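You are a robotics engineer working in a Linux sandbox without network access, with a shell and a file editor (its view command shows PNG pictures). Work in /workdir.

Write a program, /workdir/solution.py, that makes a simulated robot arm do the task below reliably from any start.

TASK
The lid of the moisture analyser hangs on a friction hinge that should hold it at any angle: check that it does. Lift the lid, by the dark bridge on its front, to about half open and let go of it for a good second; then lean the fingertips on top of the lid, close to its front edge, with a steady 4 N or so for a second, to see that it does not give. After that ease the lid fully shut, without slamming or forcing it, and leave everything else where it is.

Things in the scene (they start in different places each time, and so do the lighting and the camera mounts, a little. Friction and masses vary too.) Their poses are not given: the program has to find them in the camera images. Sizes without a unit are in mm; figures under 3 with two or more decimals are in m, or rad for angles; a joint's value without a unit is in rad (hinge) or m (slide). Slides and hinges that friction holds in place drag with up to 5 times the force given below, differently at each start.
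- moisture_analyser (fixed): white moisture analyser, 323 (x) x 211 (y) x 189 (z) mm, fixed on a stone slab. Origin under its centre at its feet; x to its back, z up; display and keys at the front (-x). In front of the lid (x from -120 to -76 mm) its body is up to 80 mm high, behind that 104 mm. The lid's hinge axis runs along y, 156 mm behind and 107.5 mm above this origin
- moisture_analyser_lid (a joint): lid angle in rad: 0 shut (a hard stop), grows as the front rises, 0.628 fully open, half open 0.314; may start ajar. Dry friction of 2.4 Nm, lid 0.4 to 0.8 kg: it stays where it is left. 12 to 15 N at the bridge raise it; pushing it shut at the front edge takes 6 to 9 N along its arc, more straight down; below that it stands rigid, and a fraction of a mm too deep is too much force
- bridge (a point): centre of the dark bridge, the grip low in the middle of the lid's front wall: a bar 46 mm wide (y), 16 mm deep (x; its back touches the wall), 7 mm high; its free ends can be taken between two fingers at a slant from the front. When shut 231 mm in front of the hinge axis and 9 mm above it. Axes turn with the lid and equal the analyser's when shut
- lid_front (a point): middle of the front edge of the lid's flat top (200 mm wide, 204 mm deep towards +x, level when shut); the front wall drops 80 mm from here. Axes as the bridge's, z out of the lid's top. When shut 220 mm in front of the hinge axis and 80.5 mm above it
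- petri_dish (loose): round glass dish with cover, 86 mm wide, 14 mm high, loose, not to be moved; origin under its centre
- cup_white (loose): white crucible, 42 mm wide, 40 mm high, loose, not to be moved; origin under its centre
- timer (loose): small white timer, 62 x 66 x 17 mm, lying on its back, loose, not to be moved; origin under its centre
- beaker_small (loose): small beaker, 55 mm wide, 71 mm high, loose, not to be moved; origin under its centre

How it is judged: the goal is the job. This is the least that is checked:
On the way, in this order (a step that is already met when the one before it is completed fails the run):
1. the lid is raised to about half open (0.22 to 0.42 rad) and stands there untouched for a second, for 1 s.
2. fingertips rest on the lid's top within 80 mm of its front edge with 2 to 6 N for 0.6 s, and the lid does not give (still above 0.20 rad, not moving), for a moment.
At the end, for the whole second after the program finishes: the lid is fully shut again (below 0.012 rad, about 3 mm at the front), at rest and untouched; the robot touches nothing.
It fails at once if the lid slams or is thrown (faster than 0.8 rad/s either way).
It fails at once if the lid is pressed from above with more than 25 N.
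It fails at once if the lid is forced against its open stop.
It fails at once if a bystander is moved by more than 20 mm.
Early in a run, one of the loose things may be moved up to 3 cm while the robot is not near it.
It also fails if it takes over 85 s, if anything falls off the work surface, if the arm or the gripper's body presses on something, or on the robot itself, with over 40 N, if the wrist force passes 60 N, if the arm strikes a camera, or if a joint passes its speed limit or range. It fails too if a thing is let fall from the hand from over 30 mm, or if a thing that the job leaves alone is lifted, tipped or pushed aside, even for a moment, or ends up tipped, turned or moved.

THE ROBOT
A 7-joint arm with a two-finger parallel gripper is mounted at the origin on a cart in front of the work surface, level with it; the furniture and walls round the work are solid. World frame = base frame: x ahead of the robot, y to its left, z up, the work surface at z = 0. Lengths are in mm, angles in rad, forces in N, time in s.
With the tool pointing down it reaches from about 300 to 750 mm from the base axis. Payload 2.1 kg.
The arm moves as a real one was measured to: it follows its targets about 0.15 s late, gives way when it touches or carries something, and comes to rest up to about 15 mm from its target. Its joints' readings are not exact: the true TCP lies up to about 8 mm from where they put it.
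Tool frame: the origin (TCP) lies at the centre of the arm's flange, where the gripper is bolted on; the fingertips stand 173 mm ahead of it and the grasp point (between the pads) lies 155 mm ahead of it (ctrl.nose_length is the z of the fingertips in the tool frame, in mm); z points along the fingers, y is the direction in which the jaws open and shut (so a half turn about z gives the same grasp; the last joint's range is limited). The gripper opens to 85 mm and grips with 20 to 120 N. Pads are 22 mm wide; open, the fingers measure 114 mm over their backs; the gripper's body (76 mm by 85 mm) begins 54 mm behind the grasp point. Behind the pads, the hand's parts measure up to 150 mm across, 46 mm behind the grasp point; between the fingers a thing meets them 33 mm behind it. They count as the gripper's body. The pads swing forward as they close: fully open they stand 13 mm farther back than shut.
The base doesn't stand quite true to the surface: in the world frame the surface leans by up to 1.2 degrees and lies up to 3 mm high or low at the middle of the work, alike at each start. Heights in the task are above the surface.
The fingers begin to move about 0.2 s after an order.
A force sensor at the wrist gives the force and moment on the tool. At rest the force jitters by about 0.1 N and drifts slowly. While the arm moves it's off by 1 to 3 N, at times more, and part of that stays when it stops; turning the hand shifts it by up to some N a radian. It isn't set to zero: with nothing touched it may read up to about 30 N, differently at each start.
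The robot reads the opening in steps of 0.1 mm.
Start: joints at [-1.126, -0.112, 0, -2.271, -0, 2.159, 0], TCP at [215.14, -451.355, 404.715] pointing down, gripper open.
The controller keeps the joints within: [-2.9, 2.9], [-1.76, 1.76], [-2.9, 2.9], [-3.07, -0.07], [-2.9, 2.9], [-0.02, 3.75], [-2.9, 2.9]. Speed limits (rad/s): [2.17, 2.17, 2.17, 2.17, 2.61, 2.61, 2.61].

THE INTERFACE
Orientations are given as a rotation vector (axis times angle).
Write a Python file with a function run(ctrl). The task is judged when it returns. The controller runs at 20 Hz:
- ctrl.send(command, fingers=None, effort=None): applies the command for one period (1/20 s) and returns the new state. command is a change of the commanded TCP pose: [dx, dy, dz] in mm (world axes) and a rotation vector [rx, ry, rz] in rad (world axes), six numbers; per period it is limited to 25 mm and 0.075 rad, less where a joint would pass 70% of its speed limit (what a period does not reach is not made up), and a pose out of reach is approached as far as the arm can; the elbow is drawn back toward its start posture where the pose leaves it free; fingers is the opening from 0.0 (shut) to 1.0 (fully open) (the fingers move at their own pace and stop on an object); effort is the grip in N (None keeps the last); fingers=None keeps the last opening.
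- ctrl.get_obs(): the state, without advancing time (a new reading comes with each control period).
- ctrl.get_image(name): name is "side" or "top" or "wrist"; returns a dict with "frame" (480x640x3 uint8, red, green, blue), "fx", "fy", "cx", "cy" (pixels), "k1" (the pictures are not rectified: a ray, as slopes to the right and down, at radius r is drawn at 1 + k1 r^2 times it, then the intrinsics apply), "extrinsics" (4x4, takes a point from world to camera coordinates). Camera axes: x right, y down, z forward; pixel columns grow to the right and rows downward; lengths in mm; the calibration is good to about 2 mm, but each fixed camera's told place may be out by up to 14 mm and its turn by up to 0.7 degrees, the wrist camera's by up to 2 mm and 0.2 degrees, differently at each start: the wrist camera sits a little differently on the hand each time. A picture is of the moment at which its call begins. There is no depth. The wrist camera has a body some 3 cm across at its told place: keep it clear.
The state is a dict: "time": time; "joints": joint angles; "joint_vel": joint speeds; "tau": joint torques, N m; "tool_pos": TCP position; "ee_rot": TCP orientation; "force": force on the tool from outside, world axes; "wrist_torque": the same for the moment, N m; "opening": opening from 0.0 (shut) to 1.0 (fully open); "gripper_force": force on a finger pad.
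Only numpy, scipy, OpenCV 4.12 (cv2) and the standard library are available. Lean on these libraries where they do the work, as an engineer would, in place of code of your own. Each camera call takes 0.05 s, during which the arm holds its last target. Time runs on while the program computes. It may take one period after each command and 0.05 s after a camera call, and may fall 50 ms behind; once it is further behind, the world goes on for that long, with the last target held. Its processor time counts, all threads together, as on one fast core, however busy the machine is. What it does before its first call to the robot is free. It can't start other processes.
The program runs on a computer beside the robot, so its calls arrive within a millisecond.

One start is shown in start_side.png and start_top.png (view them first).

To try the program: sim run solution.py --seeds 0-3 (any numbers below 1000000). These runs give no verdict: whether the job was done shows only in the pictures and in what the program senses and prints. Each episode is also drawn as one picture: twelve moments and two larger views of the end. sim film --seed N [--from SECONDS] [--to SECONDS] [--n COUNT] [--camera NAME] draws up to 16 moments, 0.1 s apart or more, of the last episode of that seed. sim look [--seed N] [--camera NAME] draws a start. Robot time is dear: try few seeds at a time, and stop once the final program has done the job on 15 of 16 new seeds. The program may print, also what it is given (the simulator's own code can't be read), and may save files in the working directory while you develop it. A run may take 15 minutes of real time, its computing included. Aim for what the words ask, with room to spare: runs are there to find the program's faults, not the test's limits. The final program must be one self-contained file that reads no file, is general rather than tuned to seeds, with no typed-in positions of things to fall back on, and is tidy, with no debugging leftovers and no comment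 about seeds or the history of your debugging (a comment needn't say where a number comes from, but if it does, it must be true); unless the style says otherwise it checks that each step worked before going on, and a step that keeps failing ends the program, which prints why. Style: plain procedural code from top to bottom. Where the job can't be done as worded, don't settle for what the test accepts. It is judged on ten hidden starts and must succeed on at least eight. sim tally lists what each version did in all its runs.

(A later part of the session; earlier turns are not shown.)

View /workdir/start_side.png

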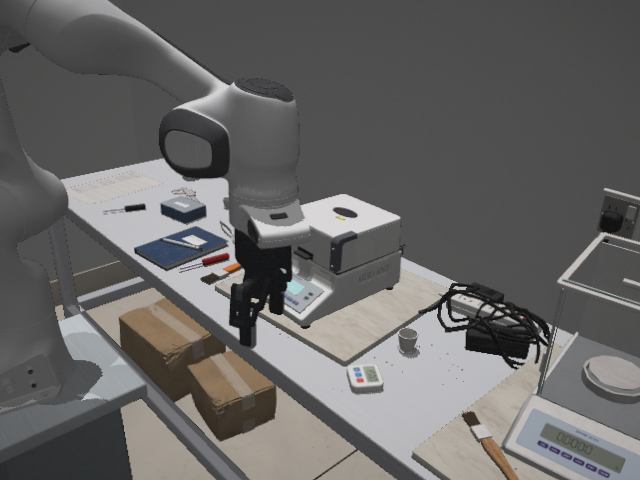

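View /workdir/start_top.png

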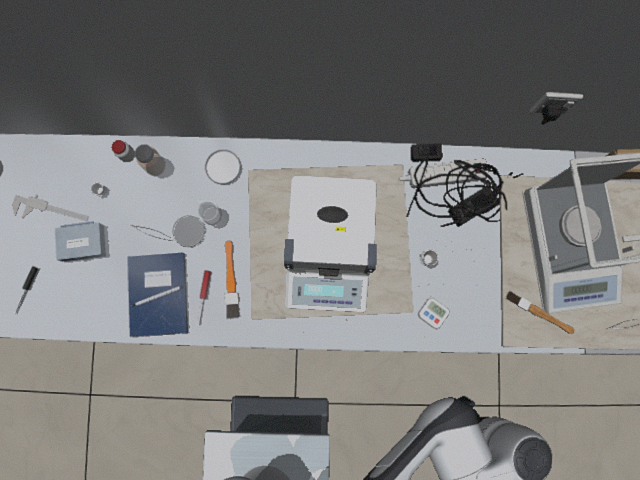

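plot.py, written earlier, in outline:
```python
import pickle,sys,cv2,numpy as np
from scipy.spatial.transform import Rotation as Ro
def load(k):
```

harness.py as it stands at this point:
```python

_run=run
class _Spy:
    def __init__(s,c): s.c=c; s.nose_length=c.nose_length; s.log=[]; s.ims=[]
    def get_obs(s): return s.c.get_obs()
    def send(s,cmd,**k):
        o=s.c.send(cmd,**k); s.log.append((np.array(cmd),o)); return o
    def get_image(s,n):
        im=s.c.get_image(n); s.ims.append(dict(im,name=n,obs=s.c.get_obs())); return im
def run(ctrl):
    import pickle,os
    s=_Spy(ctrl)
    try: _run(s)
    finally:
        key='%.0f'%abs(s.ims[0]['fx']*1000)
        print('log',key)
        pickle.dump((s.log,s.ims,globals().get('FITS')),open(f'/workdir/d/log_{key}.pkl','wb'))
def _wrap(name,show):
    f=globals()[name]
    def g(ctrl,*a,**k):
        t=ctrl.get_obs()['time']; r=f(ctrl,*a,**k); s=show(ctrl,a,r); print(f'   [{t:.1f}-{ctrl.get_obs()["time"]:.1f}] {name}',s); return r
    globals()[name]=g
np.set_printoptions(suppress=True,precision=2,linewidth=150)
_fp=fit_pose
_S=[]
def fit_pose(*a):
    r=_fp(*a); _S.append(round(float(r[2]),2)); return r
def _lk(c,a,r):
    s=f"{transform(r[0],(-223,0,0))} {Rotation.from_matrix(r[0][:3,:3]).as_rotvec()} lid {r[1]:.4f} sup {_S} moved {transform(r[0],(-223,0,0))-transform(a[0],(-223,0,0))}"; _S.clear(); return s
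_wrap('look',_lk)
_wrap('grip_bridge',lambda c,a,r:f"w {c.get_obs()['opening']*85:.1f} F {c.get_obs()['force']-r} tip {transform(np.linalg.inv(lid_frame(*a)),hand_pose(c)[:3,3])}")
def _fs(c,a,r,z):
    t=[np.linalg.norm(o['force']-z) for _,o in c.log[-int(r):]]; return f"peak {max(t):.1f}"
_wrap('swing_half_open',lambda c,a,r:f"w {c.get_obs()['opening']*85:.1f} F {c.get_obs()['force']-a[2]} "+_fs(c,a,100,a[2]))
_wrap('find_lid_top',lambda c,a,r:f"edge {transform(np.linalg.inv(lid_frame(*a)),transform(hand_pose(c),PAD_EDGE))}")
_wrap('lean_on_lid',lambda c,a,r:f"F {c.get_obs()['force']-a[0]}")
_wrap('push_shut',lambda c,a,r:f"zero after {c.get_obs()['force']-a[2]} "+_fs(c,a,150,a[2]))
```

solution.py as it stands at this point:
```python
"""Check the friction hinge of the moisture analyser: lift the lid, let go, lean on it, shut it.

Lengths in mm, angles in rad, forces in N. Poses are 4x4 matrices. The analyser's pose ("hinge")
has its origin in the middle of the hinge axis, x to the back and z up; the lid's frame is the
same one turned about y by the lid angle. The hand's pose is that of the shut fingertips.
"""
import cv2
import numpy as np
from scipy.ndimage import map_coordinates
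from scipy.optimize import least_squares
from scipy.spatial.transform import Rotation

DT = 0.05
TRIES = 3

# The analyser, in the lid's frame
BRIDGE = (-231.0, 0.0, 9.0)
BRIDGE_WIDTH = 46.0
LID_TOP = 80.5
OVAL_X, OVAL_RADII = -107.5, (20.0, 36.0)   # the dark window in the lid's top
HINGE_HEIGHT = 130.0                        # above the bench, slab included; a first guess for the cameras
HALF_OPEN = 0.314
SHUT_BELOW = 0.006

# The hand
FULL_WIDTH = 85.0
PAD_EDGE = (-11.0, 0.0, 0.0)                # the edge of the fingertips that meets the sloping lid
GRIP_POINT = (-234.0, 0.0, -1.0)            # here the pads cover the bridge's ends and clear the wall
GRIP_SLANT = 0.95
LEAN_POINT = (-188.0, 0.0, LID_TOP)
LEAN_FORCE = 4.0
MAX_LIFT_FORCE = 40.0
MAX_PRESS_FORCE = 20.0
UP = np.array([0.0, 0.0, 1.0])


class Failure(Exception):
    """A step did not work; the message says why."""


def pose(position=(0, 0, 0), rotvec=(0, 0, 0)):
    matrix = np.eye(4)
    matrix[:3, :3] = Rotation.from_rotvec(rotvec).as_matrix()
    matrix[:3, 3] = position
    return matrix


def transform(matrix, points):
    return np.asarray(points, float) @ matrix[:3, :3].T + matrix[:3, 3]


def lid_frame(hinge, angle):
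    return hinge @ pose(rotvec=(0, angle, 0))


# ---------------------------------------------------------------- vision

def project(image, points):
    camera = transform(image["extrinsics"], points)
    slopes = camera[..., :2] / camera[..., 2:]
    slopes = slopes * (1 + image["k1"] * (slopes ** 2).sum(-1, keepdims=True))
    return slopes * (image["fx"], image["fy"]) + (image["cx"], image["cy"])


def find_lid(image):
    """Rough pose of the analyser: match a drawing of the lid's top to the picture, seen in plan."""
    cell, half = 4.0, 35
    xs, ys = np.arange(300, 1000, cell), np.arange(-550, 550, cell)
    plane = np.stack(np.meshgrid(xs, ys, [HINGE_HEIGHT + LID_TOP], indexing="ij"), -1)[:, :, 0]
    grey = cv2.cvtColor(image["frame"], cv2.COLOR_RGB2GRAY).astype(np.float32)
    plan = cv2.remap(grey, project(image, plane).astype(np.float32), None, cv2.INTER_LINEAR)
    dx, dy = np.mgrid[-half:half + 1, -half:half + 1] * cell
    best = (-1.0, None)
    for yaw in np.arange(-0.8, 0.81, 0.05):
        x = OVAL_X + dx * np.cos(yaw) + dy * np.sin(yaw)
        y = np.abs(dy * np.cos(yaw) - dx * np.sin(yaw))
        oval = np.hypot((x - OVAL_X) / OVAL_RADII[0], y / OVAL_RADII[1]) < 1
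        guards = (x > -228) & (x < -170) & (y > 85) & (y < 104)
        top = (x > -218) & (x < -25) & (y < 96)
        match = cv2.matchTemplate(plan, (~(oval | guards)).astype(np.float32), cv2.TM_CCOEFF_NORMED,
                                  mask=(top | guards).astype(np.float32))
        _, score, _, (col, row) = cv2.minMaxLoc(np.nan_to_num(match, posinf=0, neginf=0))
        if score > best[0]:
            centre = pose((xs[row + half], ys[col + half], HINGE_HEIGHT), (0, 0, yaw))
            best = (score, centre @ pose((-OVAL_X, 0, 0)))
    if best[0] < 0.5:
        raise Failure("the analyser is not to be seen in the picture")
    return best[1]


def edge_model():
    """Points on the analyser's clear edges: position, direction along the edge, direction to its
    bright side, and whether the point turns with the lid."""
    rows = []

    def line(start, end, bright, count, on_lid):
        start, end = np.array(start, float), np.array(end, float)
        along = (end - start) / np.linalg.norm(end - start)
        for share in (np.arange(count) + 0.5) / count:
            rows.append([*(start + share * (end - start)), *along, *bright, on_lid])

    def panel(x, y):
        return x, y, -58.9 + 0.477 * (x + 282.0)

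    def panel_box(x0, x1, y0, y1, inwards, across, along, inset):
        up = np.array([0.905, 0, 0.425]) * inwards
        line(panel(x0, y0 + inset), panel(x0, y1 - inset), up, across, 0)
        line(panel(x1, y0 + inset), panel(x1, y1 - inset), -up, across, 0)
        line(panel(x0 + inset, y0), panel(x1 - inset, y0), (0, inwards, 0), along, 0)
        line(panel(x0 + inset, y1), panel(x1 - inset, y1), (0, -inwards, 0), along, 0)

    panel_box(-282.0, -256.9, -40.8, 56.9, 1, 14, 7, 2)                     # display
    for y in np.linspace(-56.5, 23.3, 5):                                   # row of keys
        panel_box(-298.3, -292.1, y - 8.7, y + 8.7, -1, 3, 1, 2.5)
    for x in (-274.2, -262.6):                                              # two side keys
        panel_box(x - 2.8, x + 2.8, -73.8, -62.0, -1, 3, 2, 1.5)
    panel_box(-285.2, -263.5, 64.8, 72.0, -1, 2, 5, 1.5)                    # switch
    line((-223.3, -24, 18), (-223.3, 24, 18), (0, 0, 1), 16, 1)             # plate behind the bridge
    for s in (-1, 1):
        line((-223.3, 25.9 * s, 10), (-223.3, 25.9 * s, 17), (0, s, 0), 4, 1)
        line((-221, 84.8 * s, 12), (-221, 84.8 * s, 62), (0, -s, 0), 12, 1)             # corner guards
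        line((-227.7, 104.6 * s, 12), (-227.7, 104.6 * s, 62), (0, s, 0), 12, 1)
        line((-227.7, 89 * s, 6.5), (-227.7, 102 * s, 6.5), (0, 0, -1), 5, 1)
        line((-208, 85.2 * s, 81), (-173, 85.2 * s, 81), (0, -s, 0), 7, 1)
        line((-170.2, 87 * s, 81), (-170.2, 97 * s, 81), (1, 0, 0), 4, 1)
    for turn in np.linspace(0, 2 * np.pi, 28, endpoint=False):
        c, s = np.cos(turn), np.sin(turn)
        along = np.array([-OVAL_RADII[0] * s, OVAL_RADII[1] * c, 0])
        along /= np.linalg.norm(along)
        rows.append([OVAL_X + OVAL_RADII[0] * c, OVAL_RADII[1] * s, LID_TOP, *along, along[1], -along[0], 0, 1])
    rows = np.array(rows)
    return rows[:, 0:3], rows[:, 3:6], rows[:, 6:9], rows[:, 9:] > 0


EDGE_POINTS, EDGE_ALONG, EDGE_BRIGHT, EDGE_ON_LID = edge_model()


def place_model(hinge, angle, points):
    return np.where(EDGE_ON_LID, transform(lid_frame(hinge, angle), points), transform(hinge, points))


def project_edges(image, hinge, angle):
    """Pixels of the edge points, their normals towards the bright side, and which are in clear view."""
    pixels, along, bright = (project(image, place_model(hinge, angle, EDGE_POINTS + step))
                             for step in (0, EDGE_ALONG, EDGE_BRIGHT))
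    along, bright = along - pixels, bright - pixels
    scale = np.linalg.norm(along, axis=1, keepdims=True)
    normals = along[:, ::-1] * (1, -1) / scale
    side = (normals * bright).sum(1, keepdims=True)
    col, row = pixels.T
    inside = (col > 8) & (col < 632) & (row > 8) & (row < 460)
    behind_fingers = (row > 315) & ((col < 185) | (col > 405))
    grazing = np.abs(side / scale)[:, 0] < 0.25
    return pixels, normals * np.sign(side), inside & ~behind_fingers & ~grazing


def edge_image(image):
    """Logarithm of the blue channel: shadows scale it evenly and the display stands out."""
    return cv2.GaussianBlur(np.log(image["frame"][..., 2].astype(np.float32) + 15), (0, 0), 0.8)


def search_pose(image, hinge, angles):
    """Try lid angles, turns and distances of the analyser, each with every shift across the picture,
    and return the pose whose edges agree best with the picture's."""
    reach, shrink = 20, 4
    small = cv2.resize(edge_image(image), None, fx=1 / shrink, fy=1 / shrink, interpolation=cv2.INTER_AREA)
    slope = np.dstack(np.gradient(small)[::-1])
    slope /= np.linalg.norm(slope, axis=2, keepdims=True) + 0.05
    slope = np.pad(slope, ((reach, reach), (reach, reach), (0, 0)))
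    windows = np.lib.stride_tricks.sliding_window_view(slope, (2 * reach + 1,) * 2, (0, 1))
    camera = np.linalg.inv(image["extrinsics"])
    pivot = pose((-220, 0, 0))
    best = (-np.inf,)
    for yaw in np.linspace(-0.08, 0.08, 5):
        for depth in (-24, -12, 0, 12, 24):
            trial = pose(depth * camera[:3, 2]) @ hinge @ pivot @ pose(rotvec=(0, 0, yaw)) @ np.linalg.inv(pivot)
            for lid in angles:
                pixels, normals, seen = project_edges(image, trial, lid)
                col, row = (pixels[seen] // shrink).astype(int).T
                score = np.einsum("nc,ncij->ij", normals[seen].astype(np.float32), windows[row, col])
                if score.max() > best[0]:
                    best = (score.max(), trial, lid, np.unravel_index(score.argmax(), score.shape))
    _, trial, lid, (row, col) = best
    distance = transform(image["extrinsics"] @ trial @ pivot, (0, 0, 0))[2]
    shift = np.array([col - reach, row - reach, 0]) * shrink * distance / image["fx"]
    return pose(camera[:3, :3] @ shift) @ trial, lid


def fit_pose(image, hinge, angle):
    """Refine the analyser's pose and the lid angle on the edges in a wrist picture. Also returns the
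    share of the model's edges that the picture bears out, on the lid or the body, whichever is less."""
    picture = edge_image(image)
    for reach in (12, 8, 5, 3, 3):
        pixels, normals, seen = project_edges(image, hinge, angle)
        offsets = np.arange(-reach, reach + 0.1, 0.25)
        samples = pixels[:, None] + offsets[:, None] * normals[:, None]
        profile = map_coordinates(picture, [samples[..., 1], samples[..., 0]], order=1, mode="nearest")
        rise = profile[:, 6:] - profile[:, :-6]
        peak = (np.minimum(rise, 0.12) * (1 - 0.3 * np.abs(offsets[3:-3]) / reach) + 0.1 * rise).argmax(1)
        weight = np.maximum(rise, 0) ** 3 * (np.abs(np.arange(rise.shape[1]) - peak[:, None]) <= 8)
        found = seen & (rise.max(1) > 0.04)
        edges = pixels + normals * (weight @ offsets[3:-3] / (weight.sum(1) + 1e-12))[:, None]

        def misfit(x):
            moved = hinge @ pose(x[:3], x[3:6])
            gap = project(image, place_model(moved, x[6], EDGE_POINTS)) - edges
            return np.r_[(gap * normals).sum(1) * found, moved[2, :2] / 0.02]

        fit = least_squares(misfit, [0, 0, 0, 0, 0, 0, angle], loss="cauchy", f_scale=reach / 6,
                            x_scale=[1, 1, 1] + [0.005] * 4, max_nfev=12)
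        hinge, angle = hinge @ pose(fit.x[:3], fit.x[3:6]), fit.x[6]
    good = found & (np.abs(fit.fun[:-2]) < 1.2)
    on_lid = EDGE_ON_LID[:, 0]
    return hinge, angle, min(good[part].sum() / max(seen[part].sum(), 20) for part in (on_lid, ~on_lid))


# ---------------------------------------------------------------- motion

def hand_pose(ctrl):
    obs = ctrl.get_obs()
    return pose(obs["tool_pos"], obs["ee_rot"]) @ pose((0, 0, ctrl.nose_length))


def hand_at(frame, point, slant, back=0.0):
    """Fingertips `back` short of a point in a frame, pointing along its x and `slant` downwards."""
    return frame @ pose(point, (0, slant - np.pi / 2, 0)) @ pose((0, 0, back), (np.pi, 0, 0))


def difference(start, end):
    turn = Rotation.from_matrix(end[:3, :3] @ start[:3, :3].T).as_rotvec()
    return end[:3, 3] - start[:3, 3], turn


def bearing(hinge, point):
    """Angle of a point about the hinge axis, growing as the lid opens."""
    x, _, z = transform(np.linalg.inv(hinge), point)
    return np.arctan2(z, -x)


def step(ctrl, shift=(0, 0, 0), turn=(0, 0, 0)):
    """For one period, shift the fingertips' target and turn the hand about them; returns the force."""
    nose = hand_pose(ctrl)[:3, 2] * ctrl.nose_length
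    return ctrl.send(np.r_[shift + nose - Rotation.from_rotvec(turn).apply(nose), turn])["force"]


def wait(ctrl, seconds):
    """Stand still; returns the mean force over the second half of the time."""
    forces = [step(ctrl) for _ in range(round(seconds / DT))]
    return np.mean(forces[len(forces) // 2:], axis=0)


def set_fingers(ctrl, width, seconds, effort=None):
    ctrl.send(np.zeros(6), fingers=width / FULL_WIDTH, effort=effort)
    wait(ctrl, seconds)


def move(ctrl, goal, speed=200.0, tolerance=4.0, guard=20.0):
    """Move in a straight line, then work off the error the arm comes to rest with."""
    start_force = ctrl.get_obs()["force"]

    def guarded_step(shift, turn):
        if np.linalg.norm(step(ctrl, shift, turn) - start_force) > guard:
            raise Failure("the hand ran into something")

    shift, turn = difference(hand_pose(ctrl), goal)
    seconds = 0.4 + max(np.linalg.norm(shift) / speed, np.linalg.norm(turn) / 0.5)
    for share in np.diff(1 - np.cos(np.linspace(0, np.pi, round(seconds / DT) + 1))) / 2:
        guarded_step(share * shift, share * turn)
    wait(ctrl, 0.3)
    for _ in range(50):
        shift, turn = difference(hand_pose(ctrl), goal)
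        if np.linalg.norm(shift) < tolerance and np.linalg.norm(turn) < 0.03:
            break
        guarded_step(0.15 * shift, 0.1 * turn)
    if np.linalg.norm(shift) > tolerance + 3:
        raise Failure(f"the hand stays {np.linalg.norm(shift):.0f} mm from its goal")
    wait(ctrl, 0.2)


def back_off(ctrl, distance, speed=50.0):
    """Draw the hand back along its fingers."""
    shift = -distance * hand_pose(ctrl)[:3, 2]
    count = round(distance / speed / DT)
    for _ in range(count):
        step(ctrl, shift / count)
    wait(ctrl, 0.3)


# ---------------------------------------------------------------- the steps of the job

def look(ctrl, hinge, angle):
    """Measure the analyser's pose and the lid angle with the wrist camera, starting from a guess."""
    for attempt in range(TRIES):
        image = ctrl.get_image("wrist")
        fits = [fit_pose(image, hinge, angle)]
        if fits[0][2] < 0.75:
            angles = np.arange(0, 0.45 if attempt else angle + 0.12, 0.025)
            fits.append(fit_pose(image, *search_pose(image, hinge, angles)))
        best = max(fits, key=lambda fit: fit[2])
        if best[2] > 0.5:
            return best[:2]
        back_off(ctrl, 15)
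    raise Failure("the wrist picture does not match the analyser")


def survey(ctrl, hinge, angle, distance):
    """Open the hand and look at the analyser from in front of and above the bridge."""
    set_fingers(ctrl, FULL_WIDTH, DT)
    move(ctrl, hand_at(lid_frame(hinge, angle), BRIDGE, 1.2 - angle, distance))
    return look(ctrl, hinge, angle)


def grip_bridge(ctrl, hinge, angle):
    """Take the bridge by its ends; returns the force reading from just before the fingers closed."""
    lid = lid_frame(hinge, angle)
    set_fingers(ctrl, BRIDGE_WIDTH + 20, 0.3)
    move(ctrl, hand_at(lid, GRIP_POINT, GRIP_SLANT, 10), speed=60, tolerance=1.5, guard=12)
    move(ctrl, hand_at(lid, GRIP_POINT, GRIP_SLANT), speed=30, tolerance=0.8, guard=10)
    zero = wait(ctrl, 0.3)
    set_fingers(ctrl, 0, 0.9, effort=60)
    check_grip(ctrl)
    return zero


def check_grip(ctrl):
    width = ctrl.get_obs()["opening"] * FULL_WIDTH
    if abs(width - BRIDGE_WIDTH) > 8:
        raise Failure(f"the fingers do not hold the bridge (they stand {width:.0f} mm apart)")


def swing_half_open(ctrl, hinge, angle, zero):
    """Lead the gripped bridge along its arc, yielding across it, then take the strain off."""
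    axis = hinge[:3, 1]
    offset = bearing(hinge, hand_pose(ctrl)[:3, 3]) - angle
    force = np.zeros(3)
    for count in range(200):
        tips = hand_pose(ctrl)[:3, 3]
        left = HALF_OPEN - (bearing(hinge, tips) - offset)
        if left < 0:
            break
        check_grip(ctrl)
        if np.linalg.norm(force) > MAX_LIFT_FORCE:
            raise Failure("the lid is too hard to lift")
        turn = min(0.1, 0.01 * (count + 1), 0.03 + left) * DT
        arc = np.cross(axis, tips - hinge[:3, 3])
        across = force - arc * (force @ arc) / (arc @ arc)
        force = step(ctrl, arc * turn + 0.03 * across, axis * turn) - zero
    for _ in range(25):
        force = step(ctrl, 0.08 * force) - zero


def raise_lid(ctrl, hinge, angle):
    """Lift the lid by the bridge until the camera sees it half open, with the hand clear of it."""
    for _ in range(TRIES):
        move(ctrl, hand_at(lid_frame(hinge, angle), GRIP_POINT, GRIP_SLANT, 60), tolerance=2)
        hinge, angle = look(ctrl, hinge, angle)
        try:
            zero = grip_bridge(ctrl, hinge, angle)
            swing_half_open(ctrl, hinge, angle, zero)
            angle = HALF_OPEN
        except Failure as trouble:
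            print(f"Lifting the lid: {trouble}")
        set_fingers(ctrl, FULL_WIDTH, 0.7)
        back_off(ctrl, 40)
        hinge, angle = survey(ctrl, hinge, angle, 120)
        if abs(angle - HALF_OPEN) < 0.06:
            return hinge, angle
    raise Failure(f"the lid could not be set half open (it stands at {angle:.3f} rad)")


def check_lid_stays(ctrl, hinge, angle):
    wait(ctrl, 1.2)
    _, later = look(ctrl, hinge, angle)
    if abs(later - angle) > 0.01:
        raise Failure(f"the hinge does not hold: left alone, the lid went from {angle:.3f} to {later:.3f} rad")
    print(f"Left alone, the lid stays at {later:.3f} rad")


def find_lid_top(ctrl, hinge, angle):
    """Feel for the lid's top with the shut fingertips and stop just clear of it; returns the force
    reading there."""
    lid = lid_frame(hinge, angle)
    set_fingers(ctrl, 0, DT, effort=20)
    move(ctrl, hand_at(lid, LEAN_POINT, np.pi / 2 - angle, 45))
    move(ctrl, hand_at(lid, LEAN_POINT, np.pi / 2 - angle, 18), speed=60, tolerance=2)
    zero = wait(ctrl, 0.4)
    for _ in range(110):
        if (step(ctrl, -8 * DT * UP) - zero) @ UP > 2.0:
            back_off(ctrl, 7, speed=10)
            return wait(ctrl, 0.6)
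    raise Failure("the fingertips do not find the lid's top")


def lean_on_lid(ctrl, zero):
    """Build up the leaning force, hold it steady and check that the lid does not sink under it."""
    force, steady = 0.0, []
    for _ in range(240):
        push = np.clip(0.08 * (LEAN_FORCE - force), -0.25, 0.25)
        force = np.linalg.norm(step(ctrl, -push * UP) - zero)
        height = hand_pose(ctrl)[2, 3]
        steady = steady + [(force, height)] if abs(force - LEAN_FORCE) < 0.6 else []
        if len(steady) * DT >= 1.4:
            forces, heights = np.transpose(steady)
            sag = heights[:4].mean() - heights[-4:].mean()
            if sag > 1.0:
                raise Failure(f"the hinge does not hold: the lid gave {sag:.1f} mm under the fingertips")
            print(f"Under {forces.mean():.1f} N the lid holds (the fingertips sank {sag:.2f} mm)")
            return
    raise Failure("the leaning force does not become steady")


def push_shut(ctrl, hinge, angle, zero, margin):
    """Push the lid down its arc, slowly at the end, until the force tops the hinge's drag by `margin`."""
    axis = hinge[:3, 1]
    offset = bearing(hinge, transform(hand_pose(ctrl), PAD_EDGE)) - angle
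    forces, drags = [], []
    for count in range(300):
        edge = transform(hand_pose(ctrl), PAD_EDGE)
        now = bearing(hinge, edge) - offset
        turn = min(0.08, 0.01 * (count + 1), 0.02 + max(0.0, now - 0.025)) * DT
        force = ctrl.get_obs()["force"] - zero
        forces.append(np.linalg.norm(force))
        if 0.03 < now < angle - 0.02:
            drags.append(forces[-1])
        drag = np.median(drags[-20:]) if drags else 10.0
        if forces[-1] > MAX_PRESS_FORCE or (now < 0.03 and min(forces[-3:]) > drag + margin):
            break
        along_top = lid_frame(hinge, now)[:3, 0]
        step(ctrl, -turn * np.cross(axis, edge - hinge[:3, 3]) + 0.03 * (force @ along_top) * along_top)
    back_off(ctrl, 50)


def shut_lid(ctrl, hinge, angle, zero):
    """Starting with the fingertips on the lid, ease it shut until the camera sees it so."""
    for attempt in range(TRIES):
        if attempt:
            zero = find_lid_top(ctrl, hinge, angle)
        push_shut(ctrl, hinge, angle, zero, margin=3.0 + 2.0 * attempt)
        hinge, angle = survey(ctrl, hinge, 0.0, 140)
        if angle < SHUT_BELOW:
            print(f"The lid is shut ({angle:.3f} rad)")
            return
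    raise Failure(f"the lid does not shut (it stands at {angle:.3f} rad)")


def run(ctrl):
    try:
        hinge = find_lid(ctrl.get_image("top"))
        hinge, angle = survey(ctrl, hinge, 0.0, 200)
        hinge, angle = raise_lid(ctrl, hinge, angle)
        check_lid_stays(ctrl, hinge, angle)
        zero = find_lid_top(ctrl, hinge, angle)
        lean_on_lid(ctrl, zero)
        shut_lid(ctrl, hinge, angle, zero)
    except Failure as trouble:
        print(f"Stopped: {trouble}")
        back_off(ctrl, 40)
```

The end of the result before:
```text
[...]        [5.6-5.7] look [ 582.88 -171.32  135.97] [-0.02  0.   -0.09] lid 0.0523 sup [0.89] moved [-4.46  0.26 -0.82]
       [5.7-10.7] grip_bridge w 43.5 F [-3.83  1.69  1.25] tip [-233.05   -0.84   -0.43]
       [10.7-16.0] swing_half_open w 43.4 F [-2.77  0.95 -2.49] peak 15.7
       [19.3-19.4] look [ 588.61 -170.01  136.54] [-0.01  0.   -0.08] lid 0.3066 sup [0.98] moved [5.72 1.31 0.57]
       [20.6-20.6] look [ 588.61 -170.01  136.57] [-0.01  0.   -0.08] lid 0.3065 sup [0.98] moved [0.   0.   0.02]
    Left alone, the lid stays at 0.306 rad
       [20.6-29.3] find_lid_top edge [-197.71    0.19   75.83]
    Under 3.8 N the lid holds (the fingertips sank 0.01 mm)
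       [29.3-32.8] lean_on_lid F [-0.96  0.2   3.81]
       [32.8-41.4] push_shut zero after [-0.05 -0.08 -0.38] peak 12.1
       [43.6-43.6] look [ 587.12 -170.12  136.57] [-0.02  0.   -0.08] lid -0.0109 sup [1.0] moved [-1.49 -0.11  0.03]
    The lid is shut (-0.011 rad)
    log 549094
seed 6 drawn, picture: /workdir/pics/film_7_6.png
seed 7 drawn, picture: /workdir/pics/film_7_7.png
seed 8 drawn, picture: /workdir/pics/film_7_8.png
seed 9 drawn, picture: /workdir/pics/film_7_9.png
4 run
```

```bash
cd /workdir; python3 - <<'E'
v=open('solution.py').read()
v=v.replace("-58.9 + 0.477 * (x + 282.0)","-55.8 + 0.463 * (x + 282.6)")
v=v.replace("panel_box(-282.0, -256.9,","panel_box(-282.6, -257.3,").replace("panel_box(-298.3, -292.1,","panel_box(-298.9, -292.7,").replace("(-274.2, -262.6)","(-274.8, -263.0)").replace("panel_box(-285.2, -263.5,","panel_box(-285.8, -263.9,")
open('solution.py','w').write(v)
h=open('harness.py').read()
h=h.replace("abs(s.ims[0]['fx']*1000)","abs(s.log[0][1]['force'][0]*1000)")
open('harness.py','w').write(h)
E
cat > extra.py <<'E'
_sf=set_fingers
def set_fingers(c,w,s,effort=None):
    if effort==60: c.get_image('wrist')
    _sf(c,w,s,effort)
    if effort==60: c.get_image('wrist')
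_lo=lean_on_lid
def lean_on_lid(c,z):
    _lo(c,z); c.get_image('wrist')
E
cat solution.py harness.py extra.py > dev.py; sim run dev.py --seeds 8
```

```text
seed 8: ran (45.1 s, 0.4 s of it while the program computed)
  peaks (forces smoothed over 0.04 s; joint_speed as a share of its limit): {'wrist_N': 14.02, 'joint_speed': 0.52}
  printed:
       [3.9-4.2] look [567.56 -87.67 134.34] [-0.01 -0.01 -0.08] lid 0.0778 sup [0.39, 0.99] moved [-1.08  0.56  4.34]
       [6.5-6.5] look [563.86 -85.27 134.13] [-0.01 -0.01 -0.08] lid 0.0770 sup [0.98] moved [-3.7   2.4  -0.21]
       [6.5-11.7] grip_bridge w 43.5 F [-8.38  0.41  5.94] tip [-234.01   -1.57   -1.39]
       [11.7-16.5] swing_half_open w 43.4 F [-2.75  0.62 -2.43] peak 15.3
       [19.8-19.9] look [568.18 -85.55 134.09] [-0.01 -0.01 -0.08] lid 0.3100 sup [0.99] moved [ 4.32 -0.28 -0.04]
       [21.1-21.1] look [568.18 -85.55 134.09] [-0.01 -0.01 -0.08] lid 0.3100 sup [0.99] moved [ 0.01 -0.01  0.  ]
    Left alone, the lid stays at 0.310 rad
       [21.1-29.8] find_lid_top edge [-198.34    0.32   72.95]
    Under 3.8 N the lid holds (the fingertips sank 0.02 mm)
       [29.8-33.3] lean_on_lid F [-0.85 -0.08  3.82]
       [33.3-41.5] push_shut zero after [ 0.17  0.12 -0.47] peak 13.4
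       [43.7-43.7] look [566.83 -85.33 134.08] [-0.01 -0.02 -0.08] lid -0.0000 sup [1.0] moved [-1.35  0.22 -0.01]
    The lid is shut (-0.000 rad)
    log 323
seed 8 drawn, picture: /workdir/pics/film_8_8.png
1 run
```

```bash
cd /workdir; cat > an.py <<'E'
from plot import *
import solution as S
from solution import *
np.set_printoptions(suppress=True,precision=3,linewidth=150)
t,F,tip,tc,q,ims,log=load(sys.argv[1])
H=find_lid(ims[0]);a=0;A=[]
for i,im in enumerate(ims[1:],1):
    o=im['obs']
    if i==1: H,a=search_pose(im,H,np.arange(0,.12,.025))
    if i==5: a=.31
    if i==8: a=0
    H1,a1,s=fit_pose(im,H,a)
    if s<.7: H1,a1,s=fit_pose(im,*search_pose(im,H,[a]))
    hand=pose(o['tool_pos'],o['ee_rot'])@pose((0,0,173.4))
    L=np.linalg.inv(lid_frame(H1,a1))
    print(i,o['time'],transform(H1,(-223,0,0)),Rotation.from_matrix(H1[:3,:3]).as_rotvec(),round(a1,4),round(s,2),'tip',transform(L,hand[:3,3]),'edge',transform(L@hand,PAD_EDGE),o['joints'])
    if s>.7: H,a=H1,a1
    b=cv2.resize((255*(im['frame'][...,::-1]/255.)**.6).astype(np.uint8),None,fx=1.5,fy=1.5,interpolation=cv2.INTER_CUBIC)
    p,n,seen=project_edges(im,H1,a1)
    for x in p[seen]: cv2.circle(b,tuple(int(v) for v in x*1.5),1,(0,255,0),-1)
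    for y in (-1,1):
        for x in project(im,transform(hand,[(-11,y*o['opening']*42.5,0),(11,y*o['opening']*42.5,0)])): cv2.circle(b,tuple(int(v) for v in x*1.5),2,(0,0,255),-1)
    A.append(b)
cv2.imwrite('m2.png',np.vstack([np.hstack([A[2],A[3]]),np.hstack([A[6],A[7]])]))
E
python3 an.py 323; python3 plot.py 323 9.5 18 24 43
```

View /workdir/m2.png

View /workdir/m.png

```text
1 3.9833 [567.563 -87.668 134.337] [-0.015 -0.014 -0.082] 0.0778 0.99 tip [-313.341   -5.612  167.46 ] edge [-323.333   -5.807  162.864] [-0.343 -0.466  0.142 -2.492  0.177  2.387 -0.255]
2 6.525 [563.861 -85.267 134.131] [-0.009 -0.014 -0.078] 0.077 0.98 tip [-264.746   -1.768   48.317] edge [-273.704   -1.827   41.933] [-0.137 -0.194  0.008 -2.714  0.217  3.076 -0.269]
3 10.675 [561.039 -87.95  132.609] [-0.016 -0.01  -0.082] 0.0765 0.99 tip [-231.328    2.773    0.357] edge [-240.257    2.775   -6.067] [ 0.083  0.035 -0.101 -2.582  0.82   3.188 -0.771]
4 11.675 [558.716 -87.651 134.767] [-0.019 -0.051 -0.083] 0.0715 0.79 tip [-228.472    1.048   -0.179] edge [-237.685    1.082   -6.189] [ 0.001  0.035 -0.021 -2.584  0.82   3.192 -0.771]
5 19.875 [568.179 -85.549 134.087] [-0.009 -0.013 -0.077] 0.31 0.99 tip [-312.289   -0.144  103.891] edge [-320.895   -0.189   97.039] [-0.134 -0.362 -0.025 -2.405  0.02   2.418 -0.1  ]
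6 21.125 [568.185 -85.554 134.089] [-0.009 -0.013 -0.077] 0.31 0.99 tip [-312.308   -0.351  103.838] edge [-320.915   -0.393   96.987] [-0.135 -0.362 -0.025 -2.405  0.02   2.418 -0.1  ]
7 33.325 [568.901 -85.363 128.339] [-0.013 -0.011 -0.078] 0.3097 0.61 tip [-190.298   -0.432   81.072] edge [-200.807   -0.432   77.821] [-0.134  0.274 -0.004 -1.689 -0.006  1.965 -0.057]
8 43.725 [566.83  -85.332 134.076] [-0.01  -0.016 -0.077] -0.0 1.0 tip [-280.177   -1.767  138.711] edge [-290.482   -1.623  134.868] [-0.137 -0.347 -0.026 -2.542  0.011  2.567 -0.081]
[-1.13 -0.52 -0.36 -2.72 -0.01  1.88 -0.77] [ 0.32  0.27  0.22 -1.62  0.82  3.19  0.  ]
```

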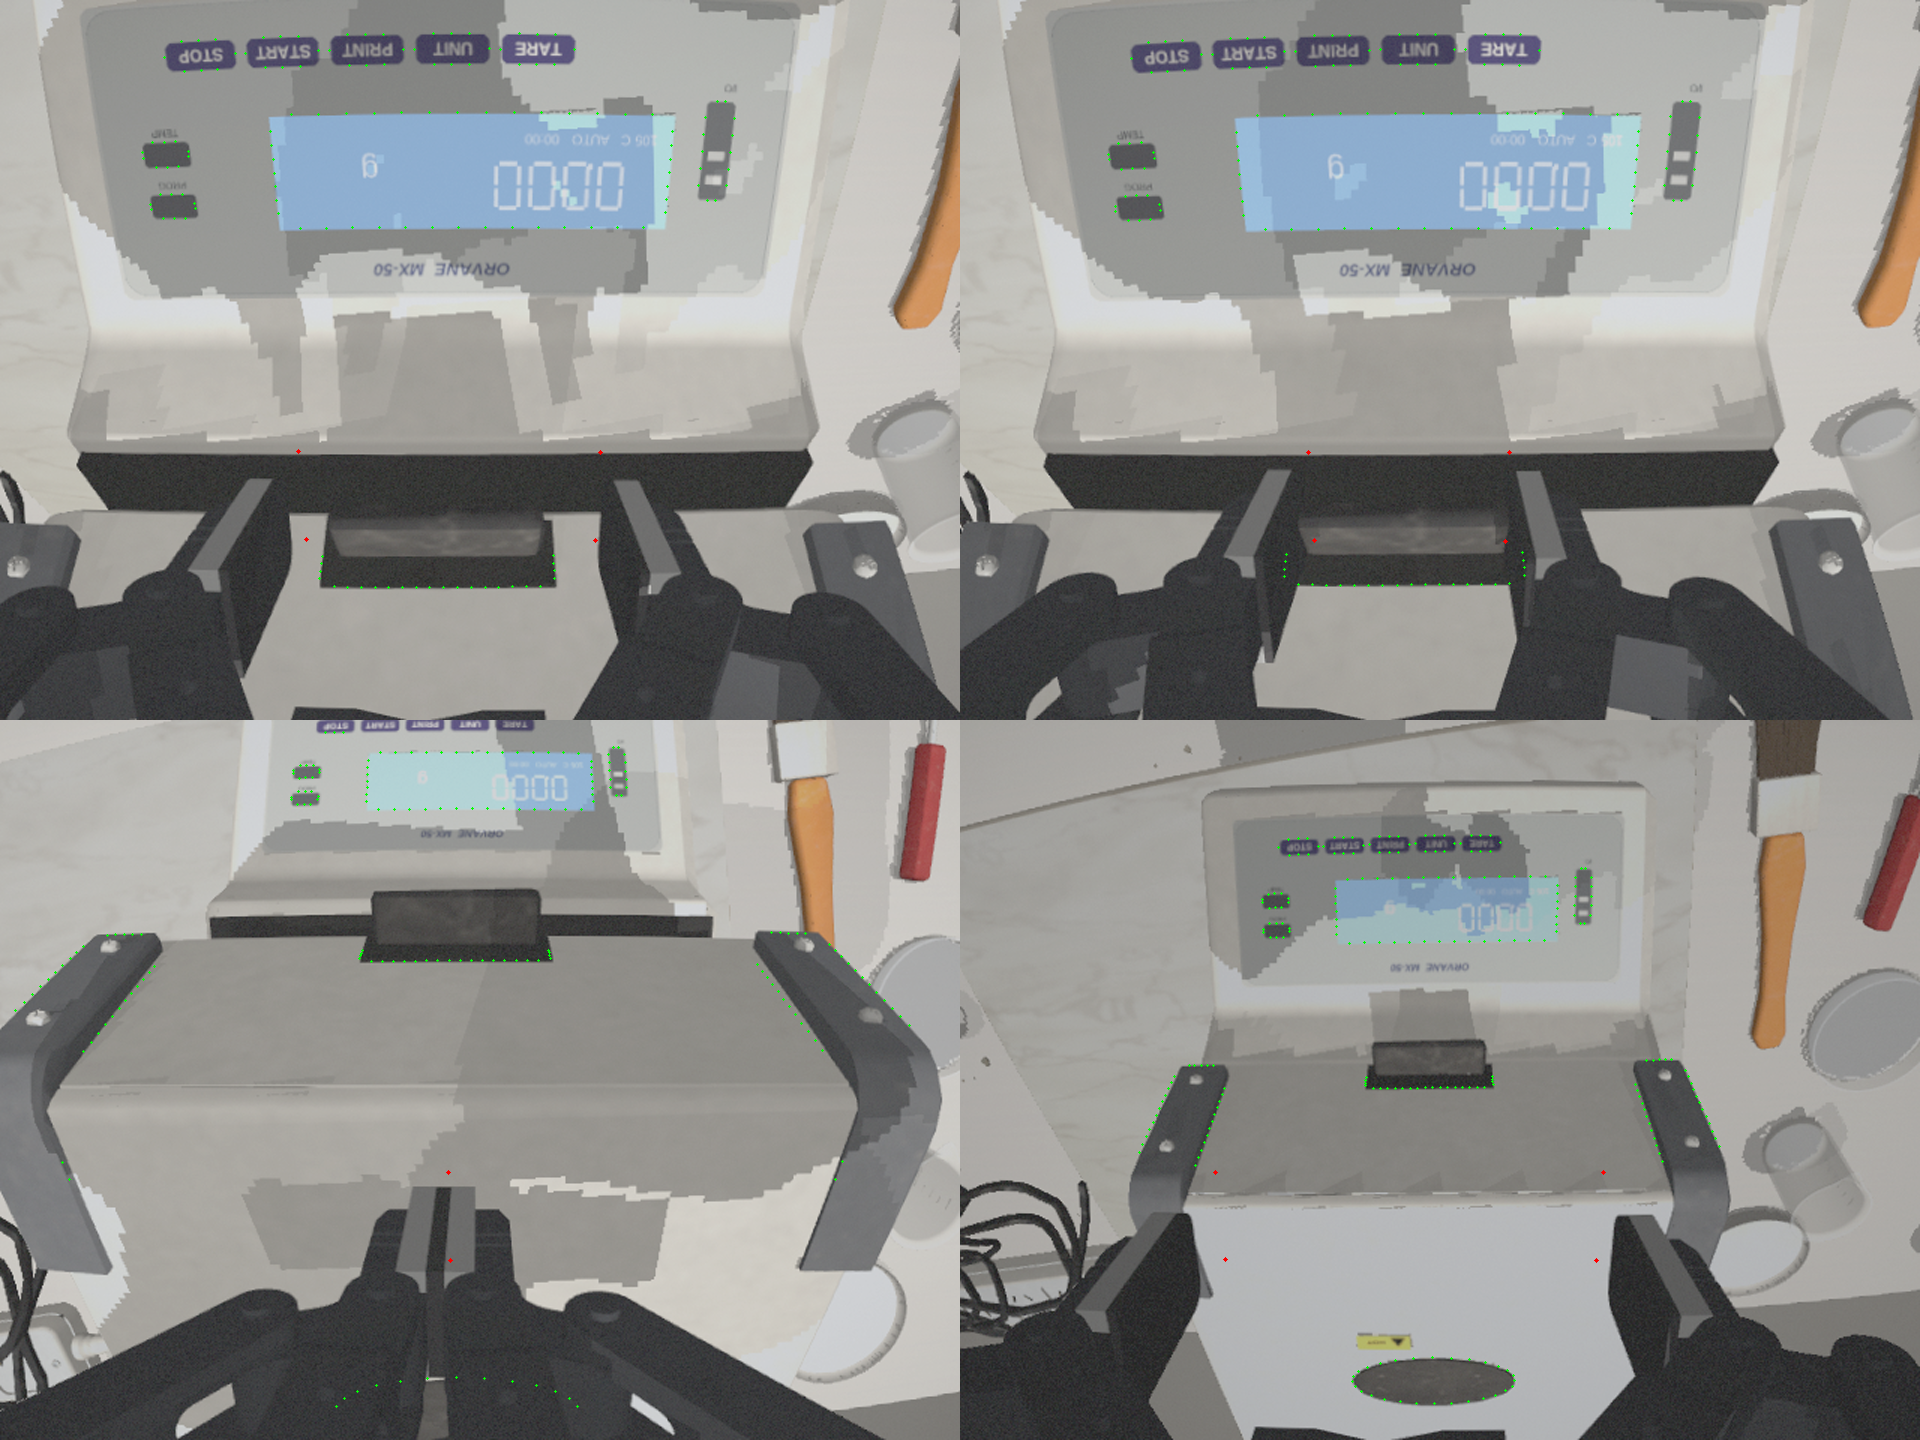

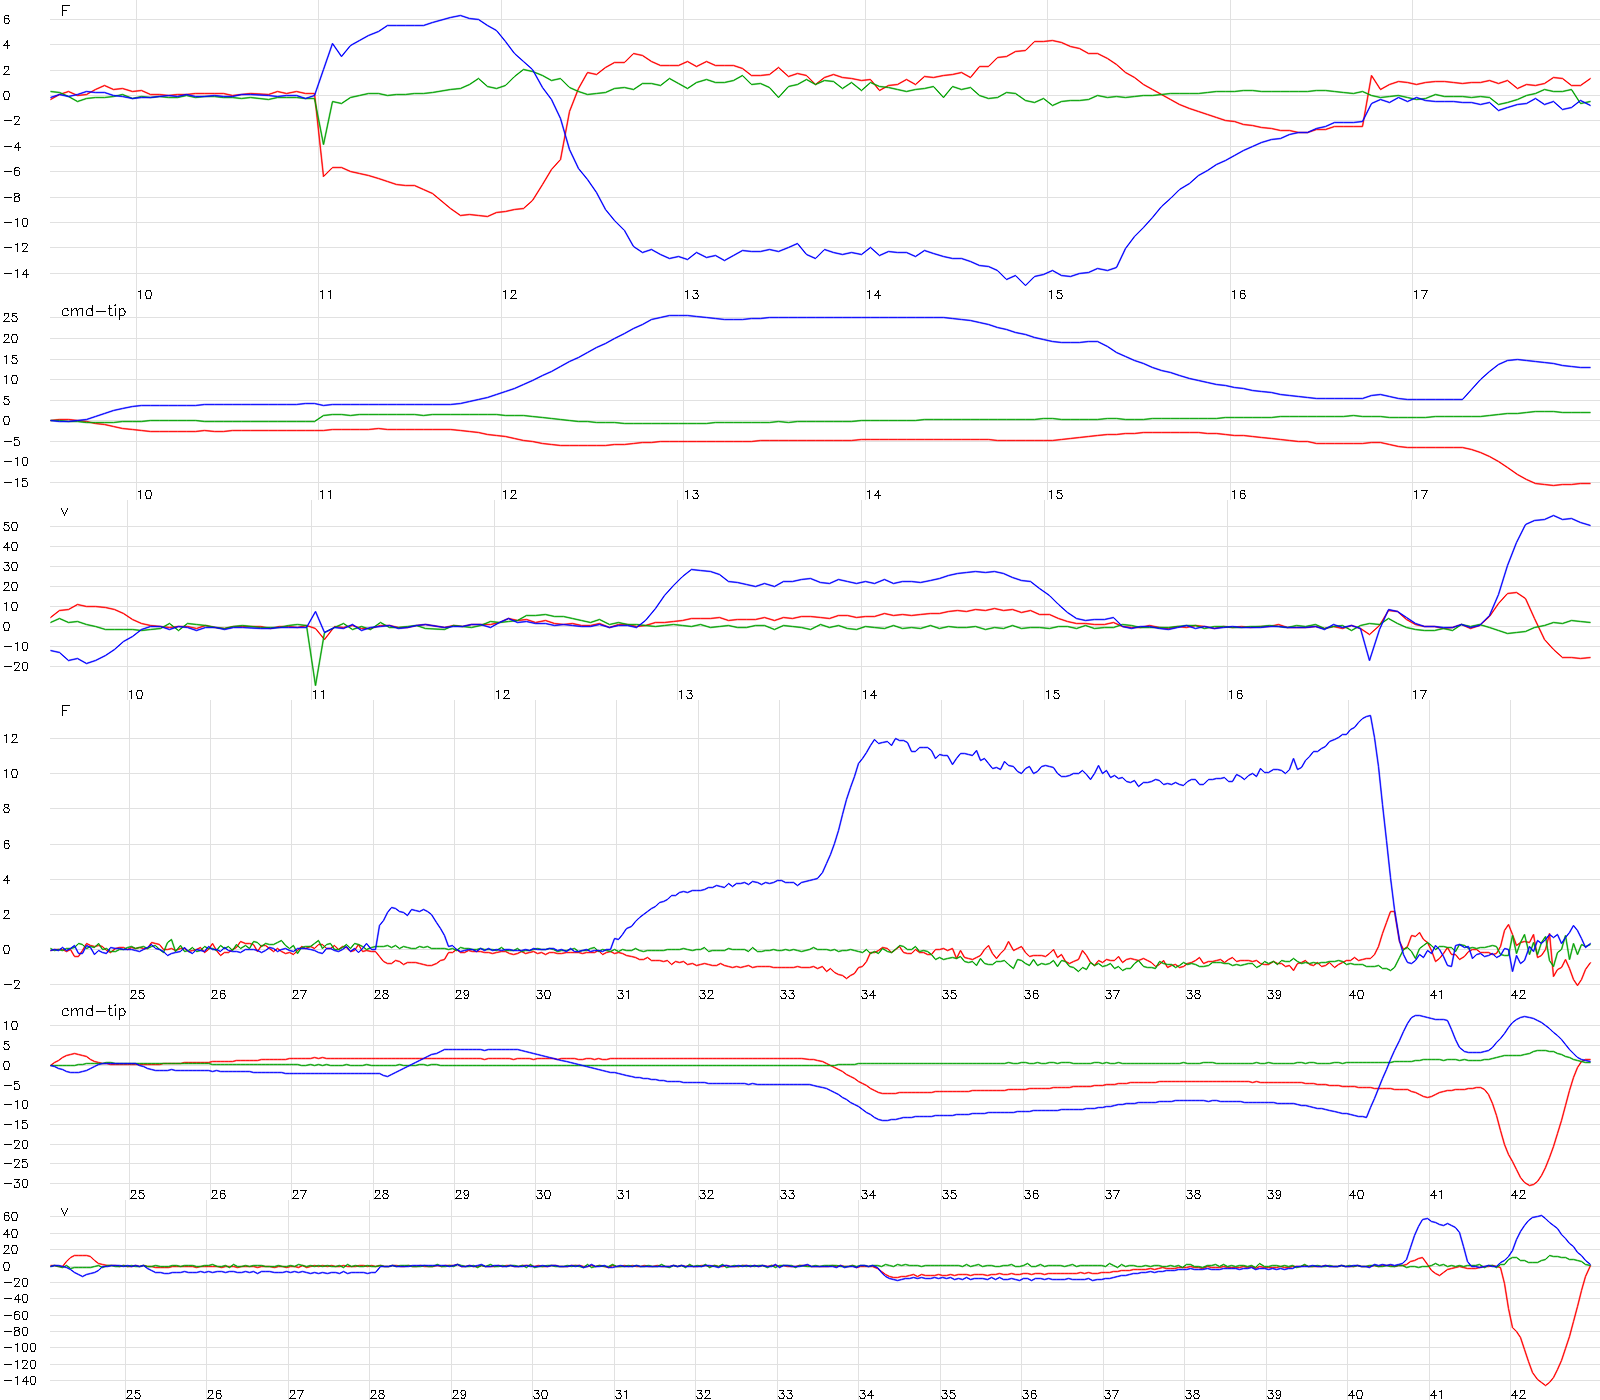

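```bash
cd /workdir; python3 - <<'E'
v=open('solution.py').read()
v=v.replace("GRIP_POINT = (-234.0, 0.0, -1.0)","GRIP_POINT = (-235.0, 0.0, -0.5)").replace("GRIP_SLANT = 0.95","GRIP_SLANT = 1.05")
old=v[v.index("    move(ctrl, hand_at(lid, GRIP_POINT, GRIP_SLANT, 10)"):v.index("    move(ctrl, hand_at(lid, GRIP_POINT, GRIP_SLANT), speed")]
v=v.replace(old,'''    move(ctrl, hand_at(lid, GRIP_POINT, GRIP_SLANT, 16), speed=60, tolerance=1.5, guard=12)
    # The joint readings err differently in each posture, so place the bridge once more from close by.
    drift = transform(lid_frame(*look(ctrl, hinge, angle)), BRIDGE) - transform(lid, BRIDGE)
    if np.linalg.norm(drift) > 10:
        raise Failure("the bridge is not where it was seen before")
    lid = pose(drift) @ lid
''')
old=v[v.index("    for _ in range(110):"):v.index("def lean_on_lid")]
v=v.replace(old,'''    for _ in range(110):
        if (step(ctrl, -8 * DT * UP) - zero) @ UP > 2.0:
            break
    else:
        raise Failure("the fingertips do not find the lid's top")
    contact_height = hand_pose(ctrl)[2, 3]
    for _ in range(60):
        step(ctrl, 10 * DT * UP)
        if hand_pose(ctrl)[2, 3] > contact_height + 1.0:
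            return wait(ctrl, 0.7)
    raise Failure("the fingertips do not come off the lid's top")


''')
open('solution.py','w').write(v)
E
cat solution.py harness.py > dev.py; sim run dev.py --seeds 10-14
```

```text
seed 10: ran (46.94 s, 0.39 s of it while the program computed)
  peaks (forces smoothed over 0.04 s; joint_speed as a share of its limit): {'wrist_N': 14.11, 'joint_speed': 0.57}
  printed:
       [3.8-4.1] look [ 596.12 -165.83  134.36] [-0.02 -0.02 -0.33] lid 0.0458 sup [0.36, 0.98] moved [ 6.46 -9.96  4.36]
       [6.5-6.6] look [ 593.7  -161.38  133.32] [-0.01 -0.01 -0.33] lid 0.0453 sup [0.95] moved [-2.42  4.45 -1.04]
       [9.1-9.2] look [ 592.62 -160.34  132.74] [-0.   -0.02 -0.33] lid 0.0454 sup [1.0] moved [-1.08  1.04 -0.57]
       [6.6-11.8] grip_bridge w 43.4 F [-7.34  2.07  4.14] tip [-236.72    2.12   -0.8 ]
       [11.8-17.1] swing_half_open w 43.4 F [-2.73  0.64 -2.38] peak 14.8
       [20.8-20.9] look [ 596.69 -164.51  133.56] [-0.01 -0.01 -0.33] lid 0.3167 sup [0.96] moved [ 2.99 -3.14  0.24]
       [22.1-22.1] look [ 596.68 -164.51  133.53] [-0.01 -0.01 -0.33] lid 0.3168 sup [0.96] moved [-0.01  0.01 -0.03]
    Left alone, the lid stays at 0.317 rad
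       [22.1-31.0] find_lid_top edge [-198.42    0.11   76.77]
    Under 3.8 N the lid holds (the fingertips sank -0.01 mm)
       [31.0-35.1] lean_on_lid F [-1.08  0.11  3.77]
       [35.1-43.3] push_shut zero after [ 0.05 -0.27 -0.54] peak 13.5
       [45.5-45.6] look [ 595.53 -163.77  133.56] [-0.01 -0.02 -0.33] lid 0.0003 sup [1.0] moved [-1.16  0.74 -0.  ]
    The lid is shut (0.000 rad)
    log 6026
seed 11: ran (46.39 s, 0.44 s of it while the program computed)
  peaks (forces smoothed over 0.04 s; joint_speed as a share of its limit): {'wrist_N': 14.68, 'joint_speed': 0.51}
  printed:
       [3.7-4.1] look [ 565.62 -124.75  135.25] [-0.01 -0.02 -0.38] lid 0.0125 sup [0.26, 1.0] moved [26.11 -2.36  5.25]
       [5.7-5.8] look [ 562.47 -119.13  133.24] [ 0.   -0.01 -0.37] lid 0.0127 sup [0.96] moved [-3.15  5.62 -2.01]
       [8.3-8.3] look [ 560.35 -116.9   131.96] [ 0.01 -0.01 -0.37] lid 0.0125 sup [1.0] moved [-2.12  2.23 -1.27]
       [5.8-11.0] grip_bridge w 43.7 F [-6.44  1.59  5.5 ] tip [-237.18    1.08   -2.06]
       [11.0-16.7] swing_half_open w 43.5 F [-2.34  0.45 -2.58] peak 15.4
       [20.4-20.5] look [ 566.39 -122.99  133.67] [-0.   -0.01 -0.38] lid 0.3090 sup [1.0] moved [ 3.92 -3.86  0.43]
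       [21.7-21.7] look [ 566.33 -122.92  133.67] [-0.   -0.01 -0.38] lid 0.3089 sup [1.0] moved [-0.07  0.07  0.  ]
    Left alone, the lid stays at 0.309 rad
       [21.7-30.9] find_lid_top edge [-198.22    0.18   76.1 ]
    Under 3.8 N the lid holds (the fingertips sank 0.03 mm)
       [30.9-34.9] lean_on_lid F [-0.86  0.06  3.84]
       [34.9-42.8] push_shut zero after [-0.24  0.1  -0.28] peak 12.1
       [45.0-45.0] look [ 564.99 -122.23  133.84] [-0.01 -0.02 -0.38] lid 0.0002 sup [1.0] moved [-1.4   0.76  0.17]
    The lid is shut (0.000 rad)
    log 14071
seed 12: ran (46.96 s, 0.51 s of it while the program computed)
  peaks (forces smoothed over 0.04 s; joint_speed as a share of its limit): {'wrist_N': 14.28, 'joint_speed': 0.5}
  printed:
       [4.0-4.4] look [566.51 -73.75 135.27] [-0.01 -0.02 -0.32] lid 0.0308 sup [0.28, 1.0] moved [ 4.85 -9.88  5.27]
       [6.1-6.1] look [563.02 -68.75 133.44] [ 0.   -0.01 -0.31] lid 0.0298 sup [0.95] moved [-3.49  5.   -1.83]
       [8.6-8.7] look [561.09 -66.82 132.21] [ 0.01 -0.01 -0.31] lid 0.0303 sup [1.0] moved [-1.93  1.93 -1.23]
       [6.1-11.3] grip_bridge w 43.3 F [-6.75  0.56  5.83] tip [-237.11    1.9    -1.63]
       [11.3-16.8] swing_half_open w 43.1 F [-2.69  0.27 -2.31] peak 14.6
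       [20.5-20.6] look [567.02 -72.37 134.08] [-0.01 -0.01 -0.32] lid 0.3077 sup [1.0] moved [ 3.99 -3.62  0.64]
       [21.8-21.8] look [567.   -72.36 133.99] [-0.01 -0.02 -0.32] lid 0.3081 sup [1.0] moved [-0.02  0.01 -0.09]
    Left alone, the lid stays at 0.308 rad
       [21.8-31.0] find_lid_top edge [-197.95    0.23   76.01]
    Under 3.8 N the lid holds (the fingertips sank 0.01 mm)
       [31.0-35.1] lean_on_lid F [-0.6  -0.13  3.94]
       [35.1-43.4] push_shut zero after [ 0.29 -0.34 -0.26] peak 13.9
       [45.6-45.6] look [565.63 -71.59 134.24] [-0.01 -0.02 -0.32] lid -0.0004 sup [1.0] moved [-1.39  0.78  0.16]
    The lid is shut (-0.000 rad)
    log 7154
seed 13: ran (47.22 s, 0.22 s of it while the program computed)
  peaks (forces smoothed over 0.04 s; joint_speed as a share of its limit): {'wrist_N': 15.02, 'joint_speed': 0.52}
  printed:
       [4.0-4.1] look [580.31 -93.32 134.67] [-0.01 -0.01 -0.38] lid 0.0537 sup [0.97] moved [-7.19 -6.92  4.67]
       [6.5-6.5] look [577.2  -89.23 133.36] [ 0.   -0.01 -0.37] lid 0.0528 sup [0.95] moved [-3.11  4.09 -1.3 ]
       [9.1-9.2] look [575.59 -88.05 132.63] [ 0.01 -0.01 -0.37] lid 0.0527 sup [1.0] moved [-1.61  1.17 -0.73]
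       [6.5-11.8] grip_bridge w 43.3 F [-4.42  0.72  3.71] tip [-237.24   -0.3    -1.37]
       [11.8-17.1] swing_half_open w 43.1 F [-2.55  0.46 -2.5 ] peak 14.9
       [20.8-20.9] look [580.71 -92.31 134.17] [-0.   -0.01 -0.38] lid 0.3086 sup [0.99] moved [ 3.52 -3.08  0.81]
       [22.1-22.1] look [580.69 -92.28 134.18] [-0.   -0.01 -0.38] lid 0.3085 sup [0.99] moved [-0.02  0.03  0.01]
    Left alone, the lid stays at 0.309 rad
       [22.1-31.4] find_lid_top edge [-198.43    0.08   76.18]
    Under 3.8 N the lid holds (the fingertips sank 0.03 mm)
       [31.4-35.5] lean_on_lid F [-0.72  0.33  3.84]
       [35.5-43.6] push_shut zero after [ 0.02  0.36 -0.33] peak 12.2
       [45.8-45.9] look [579.43 -91.7  134.11] [-0.   -0.01 -0.38] lid 0.0004 sup [1.0] moved [-1.28  0.6  -0.07]
    The lid is shut (0.000 rad)
    log 4400
seed 14: ran (47.02 s, 0.42 s of it while the program computed)
  peaks (forces smoothed over 0.04 s; joint_speed as a share of its limit): {'wrist_N': 14.14, 'joint_speed': 0.54}
  printed:
       [4.0-4.3] look [ 586.44 -166.14  134.76] [-0.02 -0.01 -0.05] lid 0.0576 sup [0.19, 0.96] moved [  1.94 -20.14   4.76]
       [6.6-6.7] look [ 583.7  -164.12  133.91] [-0.02 -0.01 -0.05] lid 0.0568 sup [0.93] moved [-2.74  2.02 -0.85]
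       [9.2-9.3] look [ 582.45 -163.91  133.34] [-0.02 -0.01 -0.05] lid 0.0573 sup [0.99] moved [-1.26  0.2  -0.57]
       [6.7-11.9] grip_bridge w 43.4 F [-2.85  0.79  1.11] tip [-236.33    0.29   -0.69]
       [11.9-17.1] swing_half_open w 43.3 F [-2.79  0.82 -2.48] peak 14.6
       [20.8-20.9] look [ 587.57 -164.34  134.25] [-0.02 -0.01 -0.05] lid 0.3138 sup [0.96] moved [ 3.87 -0.22  0.34]
       [22.1-22.1] look [ 587.53 -164.34  134.31] [-0.02 -0.01 -0.05] lid 0.3135 sup [0.96] moved [-0.04 -0.    0.06]
    Left alone, the lid stays at 0.313 rad
       [22.1-31.1] find_lid_top edge [-198.99    0.6    76.21]
    Under 3.8 N the lid holds (the fingertips sank 0.03 mm)
       [31.1-35.2] lean_on_lid F [-1.13  0.21  3.8 ]
       [35.2-43.4] push_shut zero after [-0.01  0.1  -0.57] peak 12.9
       [45.6-45.7] look [ 586.26 -164.24  134.36] [-0.02 -0.01 -0.05] lid 0.0006 sup [1.0] moved [-1.31  0.09  0.12]
    The lid is shut (0.001 rad)
    log 11644
seed 10 drawn, picture: /workdir/pics/film_13_10.png
seed 11 drawn, picture: /workdir/pics/film_13_11.png
seed 12 drawn, picture: /workdir/pics/film_13_12.png
seed 13 drawn, picture: /workdir/pics/film_13_13.png
seed 14 drawn, picture: /workdir/pics/film_13_14.png
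5 run
```

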